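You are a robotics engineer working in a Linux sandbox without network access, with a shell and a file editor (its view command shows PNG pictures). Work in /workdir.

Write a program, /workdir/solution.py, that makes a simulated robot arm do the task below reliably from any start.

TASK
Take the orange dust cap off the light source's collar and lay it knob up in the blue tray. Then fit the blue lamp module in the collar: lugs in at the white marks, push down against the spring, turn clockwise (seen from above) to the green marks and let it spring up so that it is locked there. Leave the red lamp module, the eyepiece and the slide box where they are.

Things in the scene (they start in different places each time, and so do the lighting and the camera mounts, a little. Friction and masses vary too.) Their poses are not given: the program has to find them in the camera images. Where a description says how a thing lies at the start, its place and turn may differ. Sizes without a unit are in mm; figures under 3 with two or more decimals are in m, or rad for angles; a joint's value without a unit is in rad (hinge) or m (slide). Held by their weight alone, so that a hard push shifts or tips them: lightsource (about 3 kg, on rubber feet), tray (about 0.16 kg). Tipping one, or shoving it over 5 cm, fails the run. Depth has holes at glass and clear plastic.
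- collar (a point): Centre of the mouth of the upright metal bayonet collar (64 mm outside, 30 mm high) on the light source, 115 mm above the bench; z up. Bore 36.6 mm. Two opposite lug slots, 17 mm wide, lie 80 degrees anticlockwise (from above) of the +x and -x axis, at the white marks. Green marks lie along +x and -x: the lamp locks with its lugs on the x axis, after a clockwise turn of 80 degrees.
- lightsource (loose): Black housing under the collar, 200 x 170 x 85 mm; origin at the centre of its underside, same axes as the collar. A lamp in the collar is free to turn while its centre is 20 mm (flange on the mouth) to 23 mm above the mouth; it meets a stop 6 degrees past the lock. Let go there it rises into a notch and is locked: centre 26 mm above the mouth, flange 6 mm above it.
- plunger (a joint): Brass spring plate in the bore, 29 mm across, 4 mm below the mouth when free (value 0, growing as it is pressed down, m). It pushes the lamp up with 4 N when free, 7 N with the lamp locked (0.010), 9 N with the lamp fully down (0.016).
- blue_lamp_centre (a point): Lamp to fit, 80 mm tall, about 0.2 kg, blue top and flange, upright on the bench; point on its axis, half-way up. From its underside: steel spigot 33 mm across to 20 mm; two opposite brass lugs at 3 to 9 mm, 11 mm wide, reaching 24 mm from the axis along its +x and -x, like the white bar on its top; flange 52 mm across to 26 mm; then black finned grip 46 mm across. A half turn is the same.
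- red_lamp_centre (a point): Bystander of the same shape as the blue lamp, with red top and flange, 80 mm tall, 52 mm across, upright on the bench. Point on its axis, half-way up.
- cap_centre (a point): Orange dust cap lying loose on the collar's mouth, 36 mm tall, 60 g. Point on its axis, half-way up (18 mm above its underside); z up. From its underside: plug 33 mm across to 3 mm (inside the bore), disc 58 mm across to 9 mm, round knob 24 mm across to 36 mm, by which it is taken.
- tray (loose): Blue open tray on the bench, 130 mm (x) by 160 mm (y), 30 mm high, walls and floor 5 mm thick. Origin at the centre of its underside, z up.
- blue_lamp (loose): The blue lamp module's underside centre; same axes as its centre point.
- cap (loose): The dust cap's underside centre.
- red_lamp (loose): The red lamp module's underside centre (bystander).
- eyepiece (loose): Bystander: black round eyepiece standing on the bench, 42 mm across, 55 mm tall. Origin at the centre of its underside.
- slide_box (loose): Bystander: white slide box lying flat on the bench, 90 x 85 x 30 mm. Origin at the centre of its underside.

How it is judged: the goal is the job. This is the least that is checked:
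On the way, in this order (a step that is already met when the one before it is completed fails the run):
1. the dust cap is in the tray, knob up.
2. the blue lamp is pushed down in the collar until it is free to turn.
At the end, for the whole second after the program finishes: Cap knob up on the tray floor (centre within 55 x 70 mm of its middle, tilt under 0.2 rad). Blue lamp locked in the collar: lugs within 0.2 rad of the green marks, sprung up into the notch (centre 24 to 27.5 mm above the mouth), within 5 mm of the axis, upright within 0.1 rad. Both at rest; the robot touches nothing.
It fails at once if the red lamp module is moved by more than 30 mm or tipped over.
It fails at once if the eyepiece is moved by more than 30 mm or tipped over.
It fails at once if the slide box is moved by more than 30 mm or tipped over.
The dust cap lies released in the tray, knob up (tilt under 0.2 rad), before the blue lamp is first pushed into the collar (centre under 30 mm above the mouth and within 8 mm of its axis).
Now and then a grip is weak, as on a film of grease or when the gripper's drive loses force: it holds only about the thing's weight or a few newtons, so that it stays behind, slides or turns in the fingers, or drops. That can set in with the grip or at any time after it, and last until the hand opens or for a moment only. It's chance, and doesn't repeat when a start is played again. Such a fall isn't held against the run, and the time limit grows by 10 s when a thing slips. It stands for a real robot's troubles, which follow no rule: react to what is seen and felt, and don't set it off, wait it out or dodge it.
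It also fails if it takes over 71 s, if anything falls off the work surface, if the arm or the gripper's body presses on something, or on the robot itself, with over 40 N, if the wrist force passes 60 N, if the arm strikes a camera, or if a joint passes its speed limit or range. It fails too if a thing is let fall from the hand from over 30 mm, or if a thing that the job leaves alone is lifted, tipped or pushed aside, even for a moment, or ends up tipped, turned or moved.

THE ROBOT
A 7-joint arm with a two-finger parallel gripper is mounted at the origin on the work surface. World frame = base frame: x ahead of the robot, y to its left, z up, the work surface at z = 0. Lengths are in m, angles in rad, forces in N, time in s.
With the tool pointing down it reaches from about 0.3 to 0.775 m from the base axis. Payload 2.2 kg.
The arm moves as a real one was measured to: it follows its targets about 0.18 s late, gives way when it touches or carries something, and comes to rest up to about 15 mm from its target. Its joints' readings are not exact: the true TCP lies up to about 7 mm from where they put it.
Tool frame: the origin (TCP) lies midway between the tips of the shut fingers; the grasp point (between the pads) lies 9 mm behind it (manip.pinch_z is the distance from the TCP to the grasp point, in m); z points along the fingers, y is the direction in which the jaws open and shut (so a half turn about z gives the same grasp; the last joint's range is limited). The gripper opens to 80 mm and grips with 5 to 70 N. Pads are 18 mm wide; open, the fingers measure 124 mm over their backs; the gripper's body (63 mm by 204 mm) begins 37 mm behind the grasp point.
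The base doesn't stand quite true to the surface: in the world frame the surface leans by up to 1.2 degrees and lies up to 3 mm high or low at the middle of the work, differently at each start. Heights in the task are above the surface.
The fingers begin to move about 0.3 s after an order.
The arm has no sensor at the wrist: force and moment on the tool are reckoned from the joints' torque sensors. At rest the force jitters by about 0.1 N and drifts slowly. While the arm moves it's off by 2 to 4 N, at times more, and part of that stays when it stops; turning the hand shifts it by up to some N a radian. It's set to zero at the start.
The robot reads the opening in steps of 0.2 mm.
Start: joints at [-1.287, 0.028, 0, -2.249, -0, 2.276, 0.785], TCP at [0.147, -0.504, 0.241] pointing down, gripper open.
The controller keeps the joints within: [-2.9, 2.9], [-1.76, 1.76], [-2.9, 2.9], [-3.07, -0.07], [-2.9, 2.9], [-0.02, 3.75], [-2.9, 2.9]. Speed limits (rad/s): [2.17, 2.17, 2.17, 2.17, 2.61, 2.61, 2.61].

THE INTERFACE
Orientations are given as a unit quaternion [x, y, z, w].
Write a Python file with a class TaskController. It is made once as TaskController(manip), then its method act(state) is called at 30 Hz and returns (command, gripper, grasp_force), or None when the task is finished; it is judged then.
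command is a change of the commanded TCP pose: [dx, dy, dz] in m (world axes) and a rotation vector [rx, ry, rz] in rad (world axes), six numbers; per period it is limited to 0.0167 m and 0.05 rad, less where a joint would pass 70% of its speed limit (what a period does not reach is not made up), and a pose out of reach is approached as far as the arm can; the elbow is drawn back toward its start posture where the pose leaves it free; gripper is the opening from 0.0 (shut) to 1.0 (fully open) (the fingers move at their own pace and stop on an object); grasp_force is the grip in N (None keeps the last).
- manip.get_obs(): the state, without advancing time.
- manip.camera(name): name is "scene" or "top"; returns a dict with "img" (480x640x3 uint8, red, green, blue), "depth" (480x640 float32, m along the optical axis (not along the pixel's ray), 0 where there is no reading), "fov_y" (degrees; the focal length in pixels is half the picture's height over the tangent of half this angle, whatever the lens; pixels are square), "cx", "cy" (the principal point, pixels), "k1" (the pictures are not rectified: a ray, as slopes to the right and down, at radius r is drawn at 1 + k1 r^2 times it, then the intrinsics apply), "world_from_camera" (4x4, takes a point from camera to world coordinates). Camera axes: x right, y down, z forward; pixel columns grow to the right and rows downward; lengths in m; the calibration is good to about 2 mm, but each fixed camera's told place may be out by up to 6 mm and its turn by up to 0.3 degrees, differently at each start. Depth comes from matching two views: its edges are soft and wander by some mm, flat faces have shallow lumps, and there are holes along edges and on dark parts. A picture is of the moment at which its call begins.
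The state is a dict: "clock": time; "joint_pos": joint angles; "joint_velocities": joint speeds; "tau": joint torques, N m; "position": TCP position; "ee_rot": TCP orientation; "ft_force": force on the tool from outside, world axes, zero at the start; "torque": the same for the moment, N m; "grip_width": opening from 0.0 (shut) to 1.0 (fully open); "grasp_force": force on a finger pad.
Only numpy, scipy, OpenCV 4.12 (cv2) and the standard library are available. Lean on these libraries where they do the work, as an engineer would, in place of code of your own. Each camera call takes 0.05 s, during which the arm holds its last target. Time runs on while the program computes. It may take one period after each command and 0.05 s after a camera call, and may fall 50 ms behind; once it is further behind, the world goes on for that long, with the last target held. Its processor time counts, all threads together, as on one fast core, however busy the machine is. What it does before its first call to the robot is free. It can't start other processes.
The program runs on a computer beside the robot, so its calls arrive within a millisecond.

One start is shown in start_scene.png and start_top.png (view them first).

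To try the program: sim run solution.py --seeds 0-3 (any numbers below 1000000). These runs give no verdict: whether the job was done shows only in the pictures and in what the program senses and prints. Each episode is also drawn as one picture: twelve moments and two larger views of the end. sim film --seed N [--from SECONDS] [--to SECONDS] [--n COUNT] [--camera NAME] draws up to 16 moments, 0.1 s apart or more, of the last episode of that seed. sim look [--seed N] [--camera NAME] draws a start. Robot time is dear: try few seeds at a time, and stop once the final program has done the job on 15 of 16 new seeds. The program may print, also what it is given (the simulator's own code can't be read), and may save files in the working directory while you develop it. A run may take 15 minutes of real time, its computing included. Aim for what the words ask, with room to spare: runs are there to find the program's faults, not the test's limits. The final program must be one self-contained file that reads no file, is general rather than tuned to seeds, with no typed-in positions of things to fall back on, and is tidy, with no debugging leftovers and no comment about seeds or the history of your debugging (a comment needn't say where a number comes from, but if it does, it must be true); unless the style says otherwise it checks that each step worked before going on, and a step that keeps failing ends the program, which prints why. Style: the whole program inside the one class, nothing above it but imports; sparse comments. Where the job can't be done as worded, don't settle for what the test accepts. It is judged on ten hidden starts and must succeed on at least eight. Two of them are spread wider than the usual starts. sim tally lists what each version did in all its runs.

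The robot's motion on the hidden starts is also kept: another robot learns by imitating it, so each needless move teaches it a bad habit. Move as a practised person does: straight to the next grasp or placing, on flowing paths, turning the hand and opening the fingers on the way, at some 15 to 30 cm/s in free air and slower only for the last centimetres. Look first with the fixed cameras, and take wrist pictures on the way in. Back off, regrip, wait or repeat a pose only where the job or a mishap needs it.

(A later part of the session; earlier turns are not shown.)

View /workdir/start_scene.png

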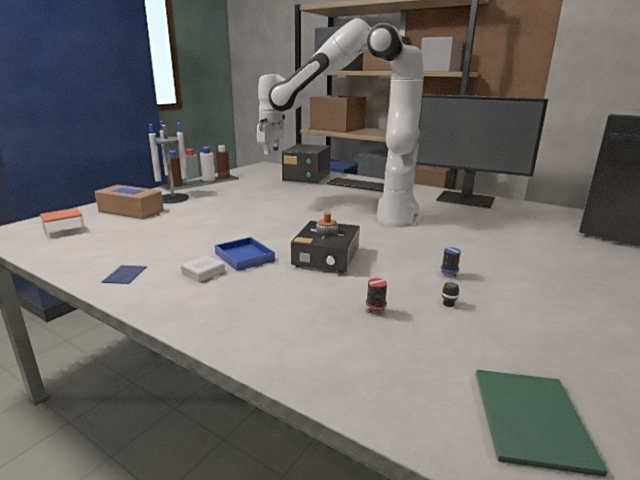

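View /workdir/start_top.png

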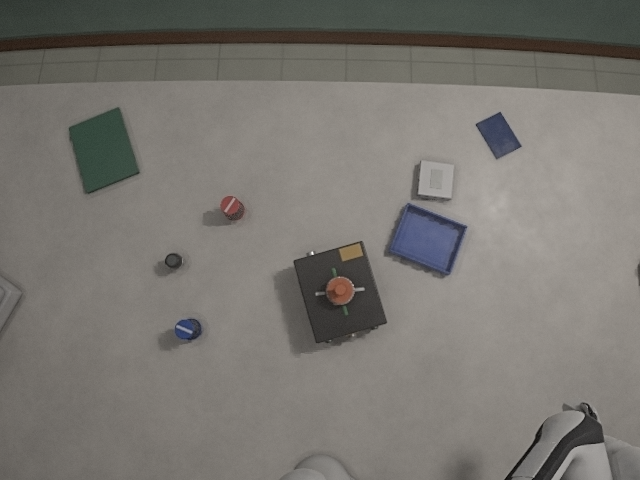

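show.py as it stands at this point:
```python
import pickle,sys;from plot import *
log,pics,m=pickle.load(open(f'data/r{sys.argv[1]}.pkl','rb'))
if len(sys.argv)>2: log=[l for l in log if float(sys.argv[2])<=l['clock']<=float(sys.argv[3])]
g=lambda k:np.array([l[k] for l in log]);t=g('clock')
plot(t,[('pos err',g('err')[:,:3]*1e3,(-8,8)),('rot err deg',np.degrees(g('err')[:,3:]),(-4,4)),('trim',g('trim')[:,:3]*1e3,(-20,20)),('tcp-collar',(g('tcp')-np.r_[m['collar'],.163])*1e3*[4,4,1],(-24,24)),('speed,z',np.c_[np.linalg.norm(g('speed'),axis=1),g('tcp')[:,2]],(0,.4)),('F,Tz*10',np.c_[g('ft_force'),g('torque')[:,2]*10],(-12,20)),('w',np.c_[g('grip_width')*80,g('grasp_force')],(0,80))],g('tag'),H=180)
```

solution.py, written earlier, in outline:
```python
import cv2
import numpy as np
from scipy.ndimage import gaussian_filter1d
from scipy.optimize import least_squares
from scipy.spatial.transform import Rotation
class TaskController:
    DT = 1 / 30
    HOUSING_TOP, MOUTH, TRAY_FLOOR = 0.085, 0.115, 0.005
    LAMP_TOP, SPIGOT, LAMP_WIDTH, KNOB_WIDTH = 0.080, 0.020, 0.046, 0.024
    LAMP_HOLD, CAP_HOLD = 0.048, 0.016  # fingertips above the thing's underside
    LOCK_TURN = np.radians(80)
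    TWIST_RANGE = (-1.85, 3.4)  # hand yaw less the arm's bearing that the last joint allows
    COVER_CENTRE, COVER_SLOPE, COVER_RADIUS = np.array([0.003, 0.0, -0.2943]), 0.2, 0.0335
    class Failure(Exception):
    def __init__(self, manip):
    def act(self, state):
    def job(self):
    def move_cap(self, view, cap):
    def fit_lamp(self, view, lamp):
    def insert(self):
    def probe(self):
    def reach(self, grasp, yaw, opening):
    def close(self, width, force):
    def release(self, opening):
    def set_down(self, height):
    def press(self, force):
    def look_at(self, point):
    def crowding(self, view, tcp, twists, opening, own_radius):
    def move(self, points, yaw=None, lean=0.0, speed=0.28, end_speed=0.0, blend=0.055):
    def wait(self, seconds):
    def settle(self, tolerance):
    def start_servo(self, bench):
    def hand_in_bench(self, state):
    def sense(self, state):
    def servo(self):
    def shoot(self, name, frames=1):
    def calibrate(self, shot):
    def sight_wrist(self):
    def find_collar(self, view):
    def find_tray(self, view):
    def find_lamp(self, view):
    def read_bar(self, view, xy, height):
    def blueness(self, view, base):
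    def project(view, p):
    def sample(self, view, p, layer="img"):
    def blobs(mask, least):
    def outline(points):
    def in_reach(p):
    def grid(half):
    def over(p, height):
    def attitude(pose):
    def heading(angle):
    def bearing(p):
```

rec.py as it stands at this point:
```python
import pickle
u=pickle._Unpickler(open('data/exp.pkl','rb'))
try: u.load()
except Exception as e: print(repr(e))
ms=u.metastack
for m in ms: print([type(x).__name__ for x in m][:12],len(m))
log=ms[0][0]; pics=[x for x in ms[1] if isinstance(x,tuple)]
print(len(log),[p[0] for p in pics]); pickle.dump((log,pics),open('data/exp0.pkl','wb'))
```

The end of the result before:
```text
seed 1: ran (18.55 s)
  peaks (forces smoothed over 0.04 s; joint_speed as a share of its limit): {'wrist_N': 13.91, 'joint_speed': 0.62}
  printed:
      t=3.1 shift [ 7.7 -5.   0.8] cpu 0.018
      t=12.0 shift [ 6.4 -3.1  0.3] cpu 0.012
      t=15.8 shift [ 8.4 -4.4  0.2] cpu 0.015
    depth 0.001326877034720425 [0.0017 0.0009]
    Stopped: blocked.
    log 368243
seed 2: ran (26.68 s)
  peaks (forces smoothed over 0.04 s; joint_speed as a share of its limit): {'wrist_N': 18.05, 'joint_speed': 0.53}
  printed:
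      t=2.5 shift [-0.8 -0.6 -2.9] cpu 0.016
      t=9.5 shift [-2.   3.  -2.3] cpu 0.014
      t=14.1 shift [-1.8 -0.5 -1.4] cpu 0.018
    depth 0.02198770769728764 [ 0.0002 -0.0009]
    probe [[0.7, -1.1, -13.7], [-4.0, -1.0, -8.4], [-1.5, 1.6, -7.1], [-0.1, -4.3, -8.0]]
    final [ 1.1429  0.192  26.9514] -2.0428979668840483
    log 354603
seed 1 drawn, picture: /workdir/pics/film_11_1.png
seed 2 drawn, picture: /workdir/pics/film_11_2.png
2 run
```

```bash
cd /workdir; python3 show.py 368243; cp pics/p.png pics/p1.png; python3 show.py 354603
cat > v5.py <<'E'
import pickle,sys,cv2,numpy as np
from solution import TaskController as T
rows=[]
for k in sys.argv[1:]:
    log,pics,m=pickle.load(open(f'data/r{k}.pkl','rb'))
    S=[p[2] for p in pics if p[0]=='scene'];t=T(None);cam=t.calibrate(S[0])
    u,v=np.int32(t.project(cam,np.r_[m['collar'],.14]));r=[]
    for c in(S[0],S[2]):
        z=lambda im:cv2.resize(im[v-40:v+40,u-40:u+40],(480,480),interpolation=0)
        d0=np.linalg.norm(cam['pose'][:3,3]-np.r_[m['collar'],.14])
        r+=[z(c['img'][...,::-1]),z(cv2.applyColorMap(np.clip((c['depth']-d0+.08)/.12*255,0,255).astype('u1'),cv2.COLORMAP_TURBO))]
    rows.append(np.hstack(r))
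cv2.imwrite('pics/z.png',np.vstack(rows))
E
python3 v5.py 368243 354603
```

View /workdir/pics/p.png

View /workdir/pics/z.png

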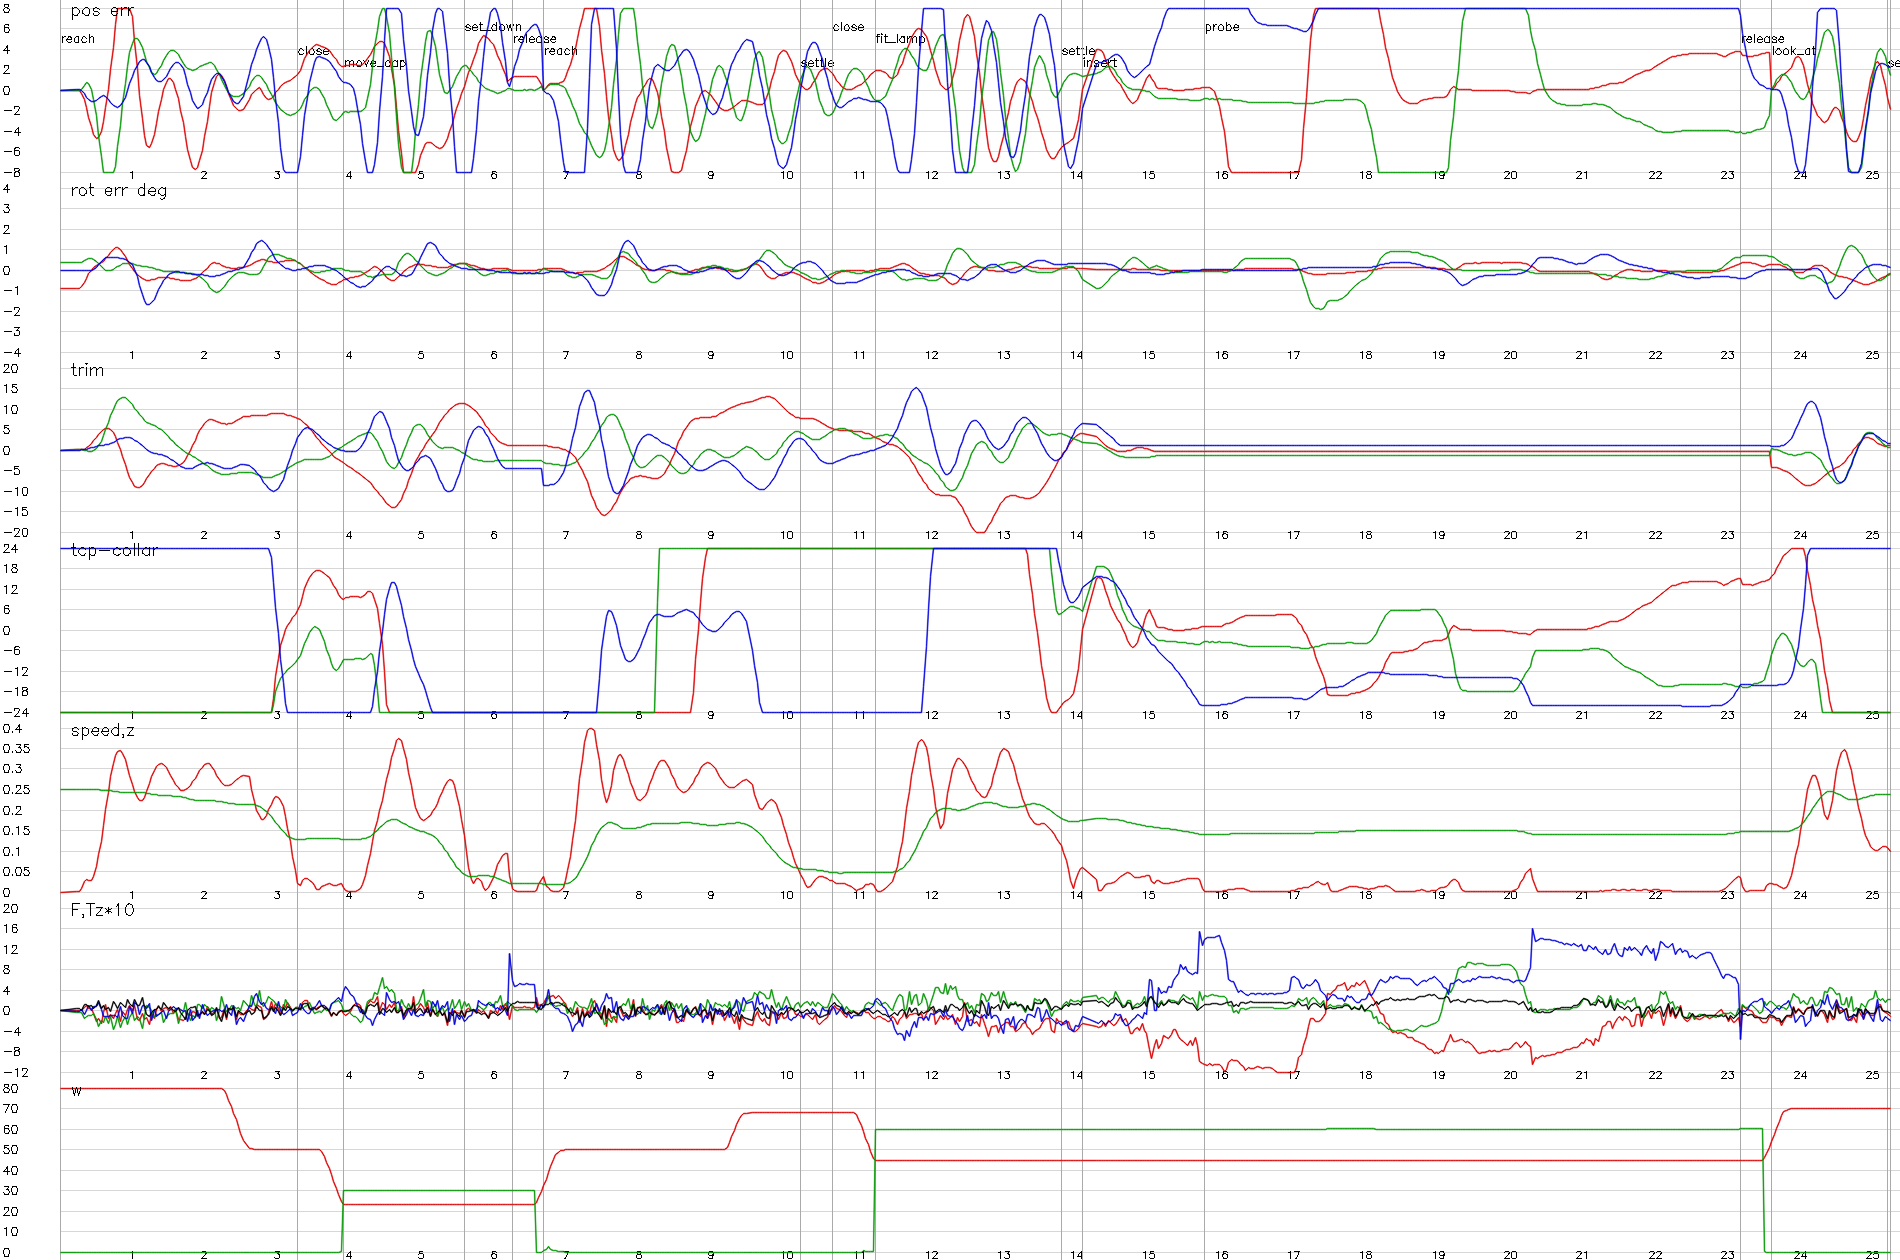

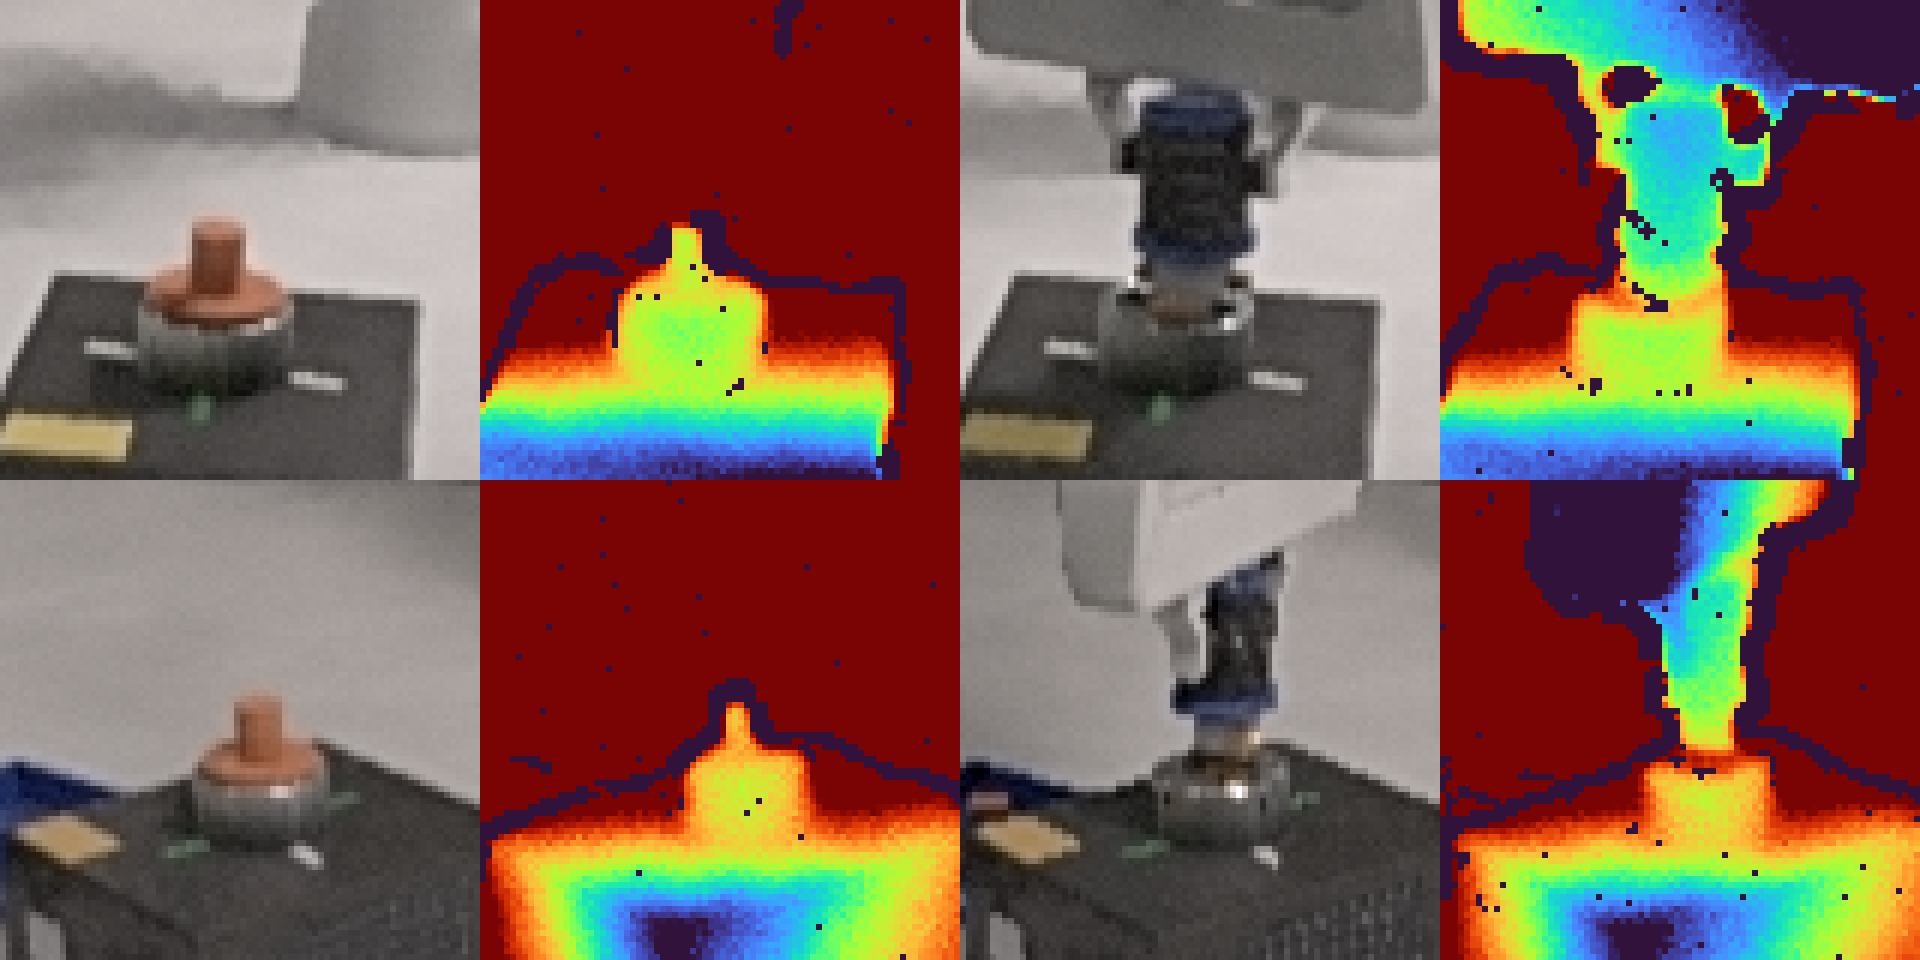

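```bash
cd /workdir; cat > arm.py <<'E'
import numpy as np,pickle
from scipy.spatial.transform import Rotation as R
np.set_printoptions(precision=3,suppress=True,linewidth=150)
DH=[(0,.333,0),(0,0,-1),(0,.316,1),(.0825,0,1),(-.0825,.384,-1),(0,0,1),(.088,0,1)]
MS=[4.97,.65,3.23,3.59,1.23,1.67,1.5];COM=np.array([[0,0,-.05],[0,-.03,0],[.028,.039,-.067],[-.053,.104,.027],[-.012,.041,-.038],[.06,-.014,-.01],[0,0,.1]]);IN=[.01,.02,.03,.025,.025,.004,.008]
Q0=np.array([-1.287,.028,0,-2.249,0,2.276,.785])
def kin(q,mass=False):
    Rm=np.eye(3);o=np.zeros(3);Z=[];O=[];C=[]
    for qi,(a,d,al),c in zip(q,DH,COM):
        cq,sq=np.cos(qi),np.sin(qi);ca=1-abs(al)
        A=np.array([[cq,-sq,0],[sq*ca,cq*ca,-al],[sq*al,cq*al,ca]]);o=o+Rm@(np.array([a,0,0])+A[:,2]*d);Rm=Rm@A;Z.append(Rm[:,2]);O.append(o);C.append(o+Rm@c)
    Z=np.array(Z);O=np.array(O);p=o+Rm[:,2]*.2192;J=np.r_[np.cross(Z,p-O).T,Z.T];s=.5**.5
    Rm=Rm@np.array([[s,s,0],[-s,s,0],[0,0,1]])
    if not mass: return p,Rm,J
    T=np.tri(7)[...,None];V=np.cross(Z[None],np.array(C)[:,None]-O[None])*T;W=Z[None]*T
    return p,Rm,J,np.einsum('l,lik,ljk->ij',MS,V,V)+np.einsum('l,lik,ljk->ij',IN,W,W)
def ik(q,p,Rm):
    for k in range(2):
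        a,b,J=kin(q);Ji=np.linalg.pinv(J);q=q+Ji@np.r_[p-a,R.from_matrix(Rm@b.T).as_rotvec()]
    return q
def step(q,v,qc,J,M,x):
    K=J.T*np.repeat(x[0:2],3)@J+np.diag([40,30,50,25,35,25,10.])*x[2];D=J.T*np.repeat(x[3:5],3)@J+np.diag([4,6,5,5,3,2,1.])*x[5]
    M=M*x[6]+np.eye(7)*x[7];h=1/120
    for k in range(4):
        tau=K@(qc(k*h+h/2-x[8])-q);w=v
        for _ in range(2): w=np.linalg.solve(M+h*(D+np.diag(x[9:16]/(abs(w)+.003))),M@v+h*tau)
        v=w;q=q+h*v
    return q,v
def load():
    out=[]
    log,_=pickle.load(open('data/exp0.pkl','rb'));g=lambda k:np.array([l[k] for l in log]);t=g('clock')
    raw=[(log,g('ref')+g('b')[:,:3],R.from_rotvec(g('b')[:,3:])*R.from_euler('xz',np.c_[t*0+np.pi,g('yaw')]),[(.5,12),(21,30)])]
    from solution import TaskController as T
    for k,w in(('354603',[(.3,3.6),(6.8,11)]),):
        log,pics,_=pickle.load(open(f'data/r{k}.pkl','rb'));B=T(None).calibrate(pics[0][2])['bench'];Br=R.from_matrix(B[:3,:3])
        su=g('shift')*0
        for i in range(1,len(su)): su[i]=su[i-1]+.25*(log[i]['shift']-su[i-1])
        lim=np.repeat([.011,.03],3);push=g('trim')+np.clip(-.7*g('err'),-lim,lim);P=g('pose')
        raw.append((log,Br.apply(P[:,:3]+su+push[:,:3])+B[:3,3],Br*R.from_rotvec(push[:,3:])*R.from_euler('xz',np.c_[P[:,0]*0+np.pi,P[:,3]]),w))
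    for log,cp,cR,ws in raw:
        t=g('clock');ts=np.r_[t[1:]-1/30,t[-1]]
        for a,b in ws:
            I=np.nonzero((t>a)&(t<b))[0];q=g('joint_pos')[I]
            qc=np.array([ik(log[min(i+5,len(log)-1)]['joint_pos'],cp[i],cR[i].as_matrix()) for i in I])
            tt=np.arange(t[I[0]],t[I[-1]],1/30);q=np.column_stack([np.interp(tt,t[I],c) for c in q.T])
            out.append((tt,q,ts[I],qc,[kin(x,1)[2:] for x in q]))
    return out
def res(lx):
    x=np.exp(lx);r=[]
    for tt,Q,ts,qc,JM in DATA:
        q=Q[0];v=(Q[1]-Q[0])*30;n=np.arange(len(ts))
        for t,qm,(J,M) in zip(tt,Q,JM):
            r.append(J@(q-qm)*[1,1,1,.2,.2,.2])
            def f(d):
                u=np.interp(t+d,ts,n);i=min(int(u),len(ts)-2);return qc[i]+(qc[i+1]-qc[i])*(u-i)
            q,v=step(q,v,f,J,M,x)
    return np.r_[np.ravel(r)*1e3,3*(lx-np.log(X0))]
X0=np.array([400,15,1,37,2,1,1,.1,.03,.3,.6,.3,.8,.5,.2,.35])
if __name__=='__main__':
    from scipy.optimize import least_squares;from multiprocessing import Pool
    DATA=load();print(res(np.log(X0)).std())
    with Pool(4) as p: s=least_squares(res,np.log(X0),diff_step=None,max_nfev=12,workers=p.map)
    print(np.exp(s.x),s.fun[:-16].reshape(-1,6).std(0));np.save('data/arm.npy',np.exp(s.x))
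E
time OMP_NUM_THREADS=1 python3 arm.py
```

```text
5.652222832392403
[208.866  10.216   0.973  16.257   1.548   0.937   0.526   0.04    0.102   0.603   0.703   0.409   1.282   1.051   0.54    0.515] [1.137 1.189 0.796 0.606 0.565 0.983]

real	0m6.238s
user	0m17.754s
sys	0m0.215s
```

```bash
cd /workdir; cat > tune.py <<'E'
from arm import *
from solution import TaskController as T, Rotation
X=np.load('data/arm.npy')
class C(T):
    def sense(s,state):
        s.state=state
        if s.bench is None: return
        position,s.rotation=s.hand_in_bench(state);s.position=s.tcp=position
        if not hasattr(s,'mv'): s.mv=np.zeros(5);s.le=np.zeros(6)
        G=s.G
        for _ in range(5):
            h=1/150;m=s.model
            m[1:3]+=(m[:2]-m[1:3])*h/G[5]; s.mv+=h*(m[2]-m[3]-G[6]*s.mv)/G[7]; m[3]+=h*s.mv
    def servo(self):
        G=self.G;self.model[0]=self.pose;due=self.model[-1]
        error=np.r_[due[:3]-self.position,(self.attitude(due)*self.rotation.inv()).as_rotvec()]
        self.trim=self.trim+np.repeat([G[0],G[3]],3)*self.DT*error
        push=self.trim+np.repeat([G[1],G[4]],3)*error+np.repeat([G[2],0],3)*(error-self.le)*30;self.le=error
        self.E.append(error)
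        return self.pose[:3]+push[:3],(Rotation.from_rotvec(push[3:])*self.attitude(self.pose)).as_matrix()
    def job(s):
        s.start_servo(np.eye(4));s.E=[];s.F=[];s.Z=[]
        for c,y in(([.59,.16],0),([.45,-.35],-.6),([.5,.34],1.2),([.7,0],2),([.6,.3],1.),([.52,-.07],.3)):
            h=np.r_[c,.177 if abs(c[1])<.2 else .06]
            yield from s.move(([s.over(s.pose,.212)] if s.pose[2]<.2 else [])+[s.over(h,.212),h],y)
            for _ in s.wait(.35): s.Z.append(s.tcp[2]-h[2]); yield
            yield from s.move([h-[0,0,.016]],speed=.03,end_speed=.02)
            for _ in range(4): s.F.append(s.tcp[:2]-c); yield
def run(G,x=X):
    class Mn:
        def get_obs(m): p,Rm,_=kin(q);return dict(clock=t,position=p,ee_rot=R.from_matrix(Rm).as_quat())
    q=Q0.copy();v=q*0;t=0;m=Mn();c=C(m);c.G=G;H=[q]*8
    while True:
        r=c.act(m.get_obs())
        if r is None: break
        H.append(ik(H[-1]+.02*(Q0-H[-1])*[0,0,1,0,0,0,0],*r[0]))
        def f(d): u=len(H)-1+d*30;i=min(int(u),len(H)-2);return H[i]+(H[i+1]-H[i])*(u-i)
        q,v=step(q,v,f,*kin(q,1)[2:],x);t+=1/30
    E=np.array(c.E)*1e3;F=np.linalg.norm(c.F,axis=1)*1e3
    return np.array([E[:,:3].std(),np.diff(E[:,:3],axis=0).std()*30,E[:,3:].std(),F.mean(),F.max(),min(c.Z)*1e3])
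if __name__=='__main__':
    from multiprocessing import Pool;import itertools
    Gs=[(5,.7,0,5,.7,.064,.064,.0005)]+[(4,.5,.04,4,.4,*m) for m in itertools.product([.025,.04,.055],[.1,.13],[.006,.012])]+[(*g,*r,.04,.125,.009) for g in[(2.5,0,0),(3,.3,0),(3,.3,.03),(4,.4,.03),(4,.5,.06),(5,.6,.06),(6,.8,.08),(5,.8,.1)] for r in[(3,.3),(5,.6)]]
    with Pool(4) as p:
        for G,r in zip(Gs,p.map(run,Gs)): print(G,r)
E
time OMP_NUM_THREADS=1 python3 tune.py
```

```text
(5, 0.7, 0, 5, 0.7, 0.064, 0.064, 0.0005) [ 4.607 37.863  7.457  1.407  3.193 -8.148]
(4, 0.5, 0.04, 4, 0.4, 0.025, 0.1, 0.006) [ 4.419 25.303 10.487  1.289  2.36  -6.812]
(4, 0.5, 0.04, 4, 0.4, 0.025, 0.1, 0.012) [ 3.942 19.23  10.728  1.496  2.632 -8.217]
(4, 0.5, 0.04, 4, 0.4, 0.025, 0.13, 0.006) [ 3.621 21.48   8.832  0.526  1.074 -4.304]
(4, 0.5, 0.04, 4, 0.4, 0.025, 0.13, 0.012) [ 2.952 15.532  8.753  0.815  1.435 -4.491]
(4, 0.5, 0.04, 4, 0.4, 0.04, 0.1, 0.006) [ 3.304 18.651  8.779  0.689  1.133 -4.711]
(4, 0.5, 0.04, 4, 0.4, 0.04, 0.1, 0.012) [ 2.865 13.796  9.146  0.98   1.528 -5.248]
(4, 0.5, 0.04, 4, 0.4, 0.04, 0.13, 0.006) [ 3.154 17.972  7.497  0.701  1.688 -2.26 ]
(4, 0.5, 0.04, 4, 0.4, 0.04, 0.13, 0.012) [ 2.743 13.899  7.678  0.998  1.654 -2.467]
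(4, 0.5, 0.04, 4, 0.4, 0.055, 0.1, 0.006) [ 2.903 15.503  7.605  0.744  1.585 -2.57 ]
(4, 0.5, 0.04, 4, 0.4, 0.055, 0.1, 0.012) [ 2.669 13.054  8.004  1.031  1.583 -2.966]
(4, 0.5, 0.04, 4, 0.4, 0.055, 0.13, 0.006) [ 3.395 17.355  6.833  1.259  3.102 -0.208]
(4, 0.5, 0.04, 4, 0.4, 0.055, 0.13, 0.012) [ 3.307 16.239  7.22   1.221  2.432 -0.226]
(2.5, 0, 0, 3, 0.3, 0.04, 0.125, 0.009) [ 4.404 17.979  8.862  3.737  6.991 -4.659]
(2.5, 0, 0, 5, 0.6, 0.04, 0.125, 0.009) [ 4.298 17.927  6.802  2.95   6.047 -4.239]
(3, 0.3, 0, 3, 0.3, 0.04, 0.125, 0.009) [ 3.624 17.922  8.89   2.189  4.412 -3.46 ]
(3, 0.3, 0, 5, 0.6, 0.04, 0.125, 0.009) [ 3.558 18.094  6.777  1.632  3.645 -3.036]
(3, 0.3, 0.03, 3, 0.3, 0.04, 0.125, 0.009) [ 3.386 14.807  8.824  2.26   4.33  -2.755]
(3, 0.3, 0.03, 5, 0.6, 0.04, 0.125, 0.009) [ 3.306 14.963  6.713  1.727  3.587 -2.44 ]
(4, 0.4, 0.03, 3, 0.3, 0.04, 0.125, 0.009) [ 3.031 15.877  8.844  1.125  1.991 -3.054]
(4, 0.4, 0.03, 5, 0.6, 0.04, 0.125, 0.009) [ 3.01  16.239  6.687  0.701  1.483 -2.944]
(4, 0.5, 0.06, 3, 0.3, 0.04, 0.125, 0.009) [ 2.754 13.595  8.784  1.197  2.025 -2.271]
(4, 0.5, 0.06, 5, 0.6, 0.04, 0.125, 0.009) [ 2.73  14.044  6.63   0.72   1.589 -2.223]
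(5, 0.6, 0.06, 3, 0.3, 0.04, 0.125, 0.009) [ 2.522 14.616  8.784  0.484  0.988 -3.067]
(5, 0.6, 0.06, 5, 0.6, 0.04, 0.125, 0.009) [ 2.538 15.223  6.61   0.432  0.945 -3.059]
(6, 0.8, 0.08, 3, 0.3, 0.04, 0.125, 0.009) [ 2.262 15.738  8.751  0.426  1.168 -3.185]
(6, 0.8, 0.08, 5, 0.6, 0.04, 0.125, 0.009) [ 2.3   16.533  6.587  0.734  1.5   -3.263]
(5, 0.8, 0.1, 3, 0.3, 0.04, 0.125, 0.009) [ 2.279 14.517  8.675  0.589  0.905 -2.13 ]
(5, 0.8, 0.1, 5, 0.6, 0.04, 0.125, 0.009) [ 2.31  15.849  6.523  0.509  0.951 -2.065]

real	0m5.667s
user	0m19.507s
sys	0m0.071s
```

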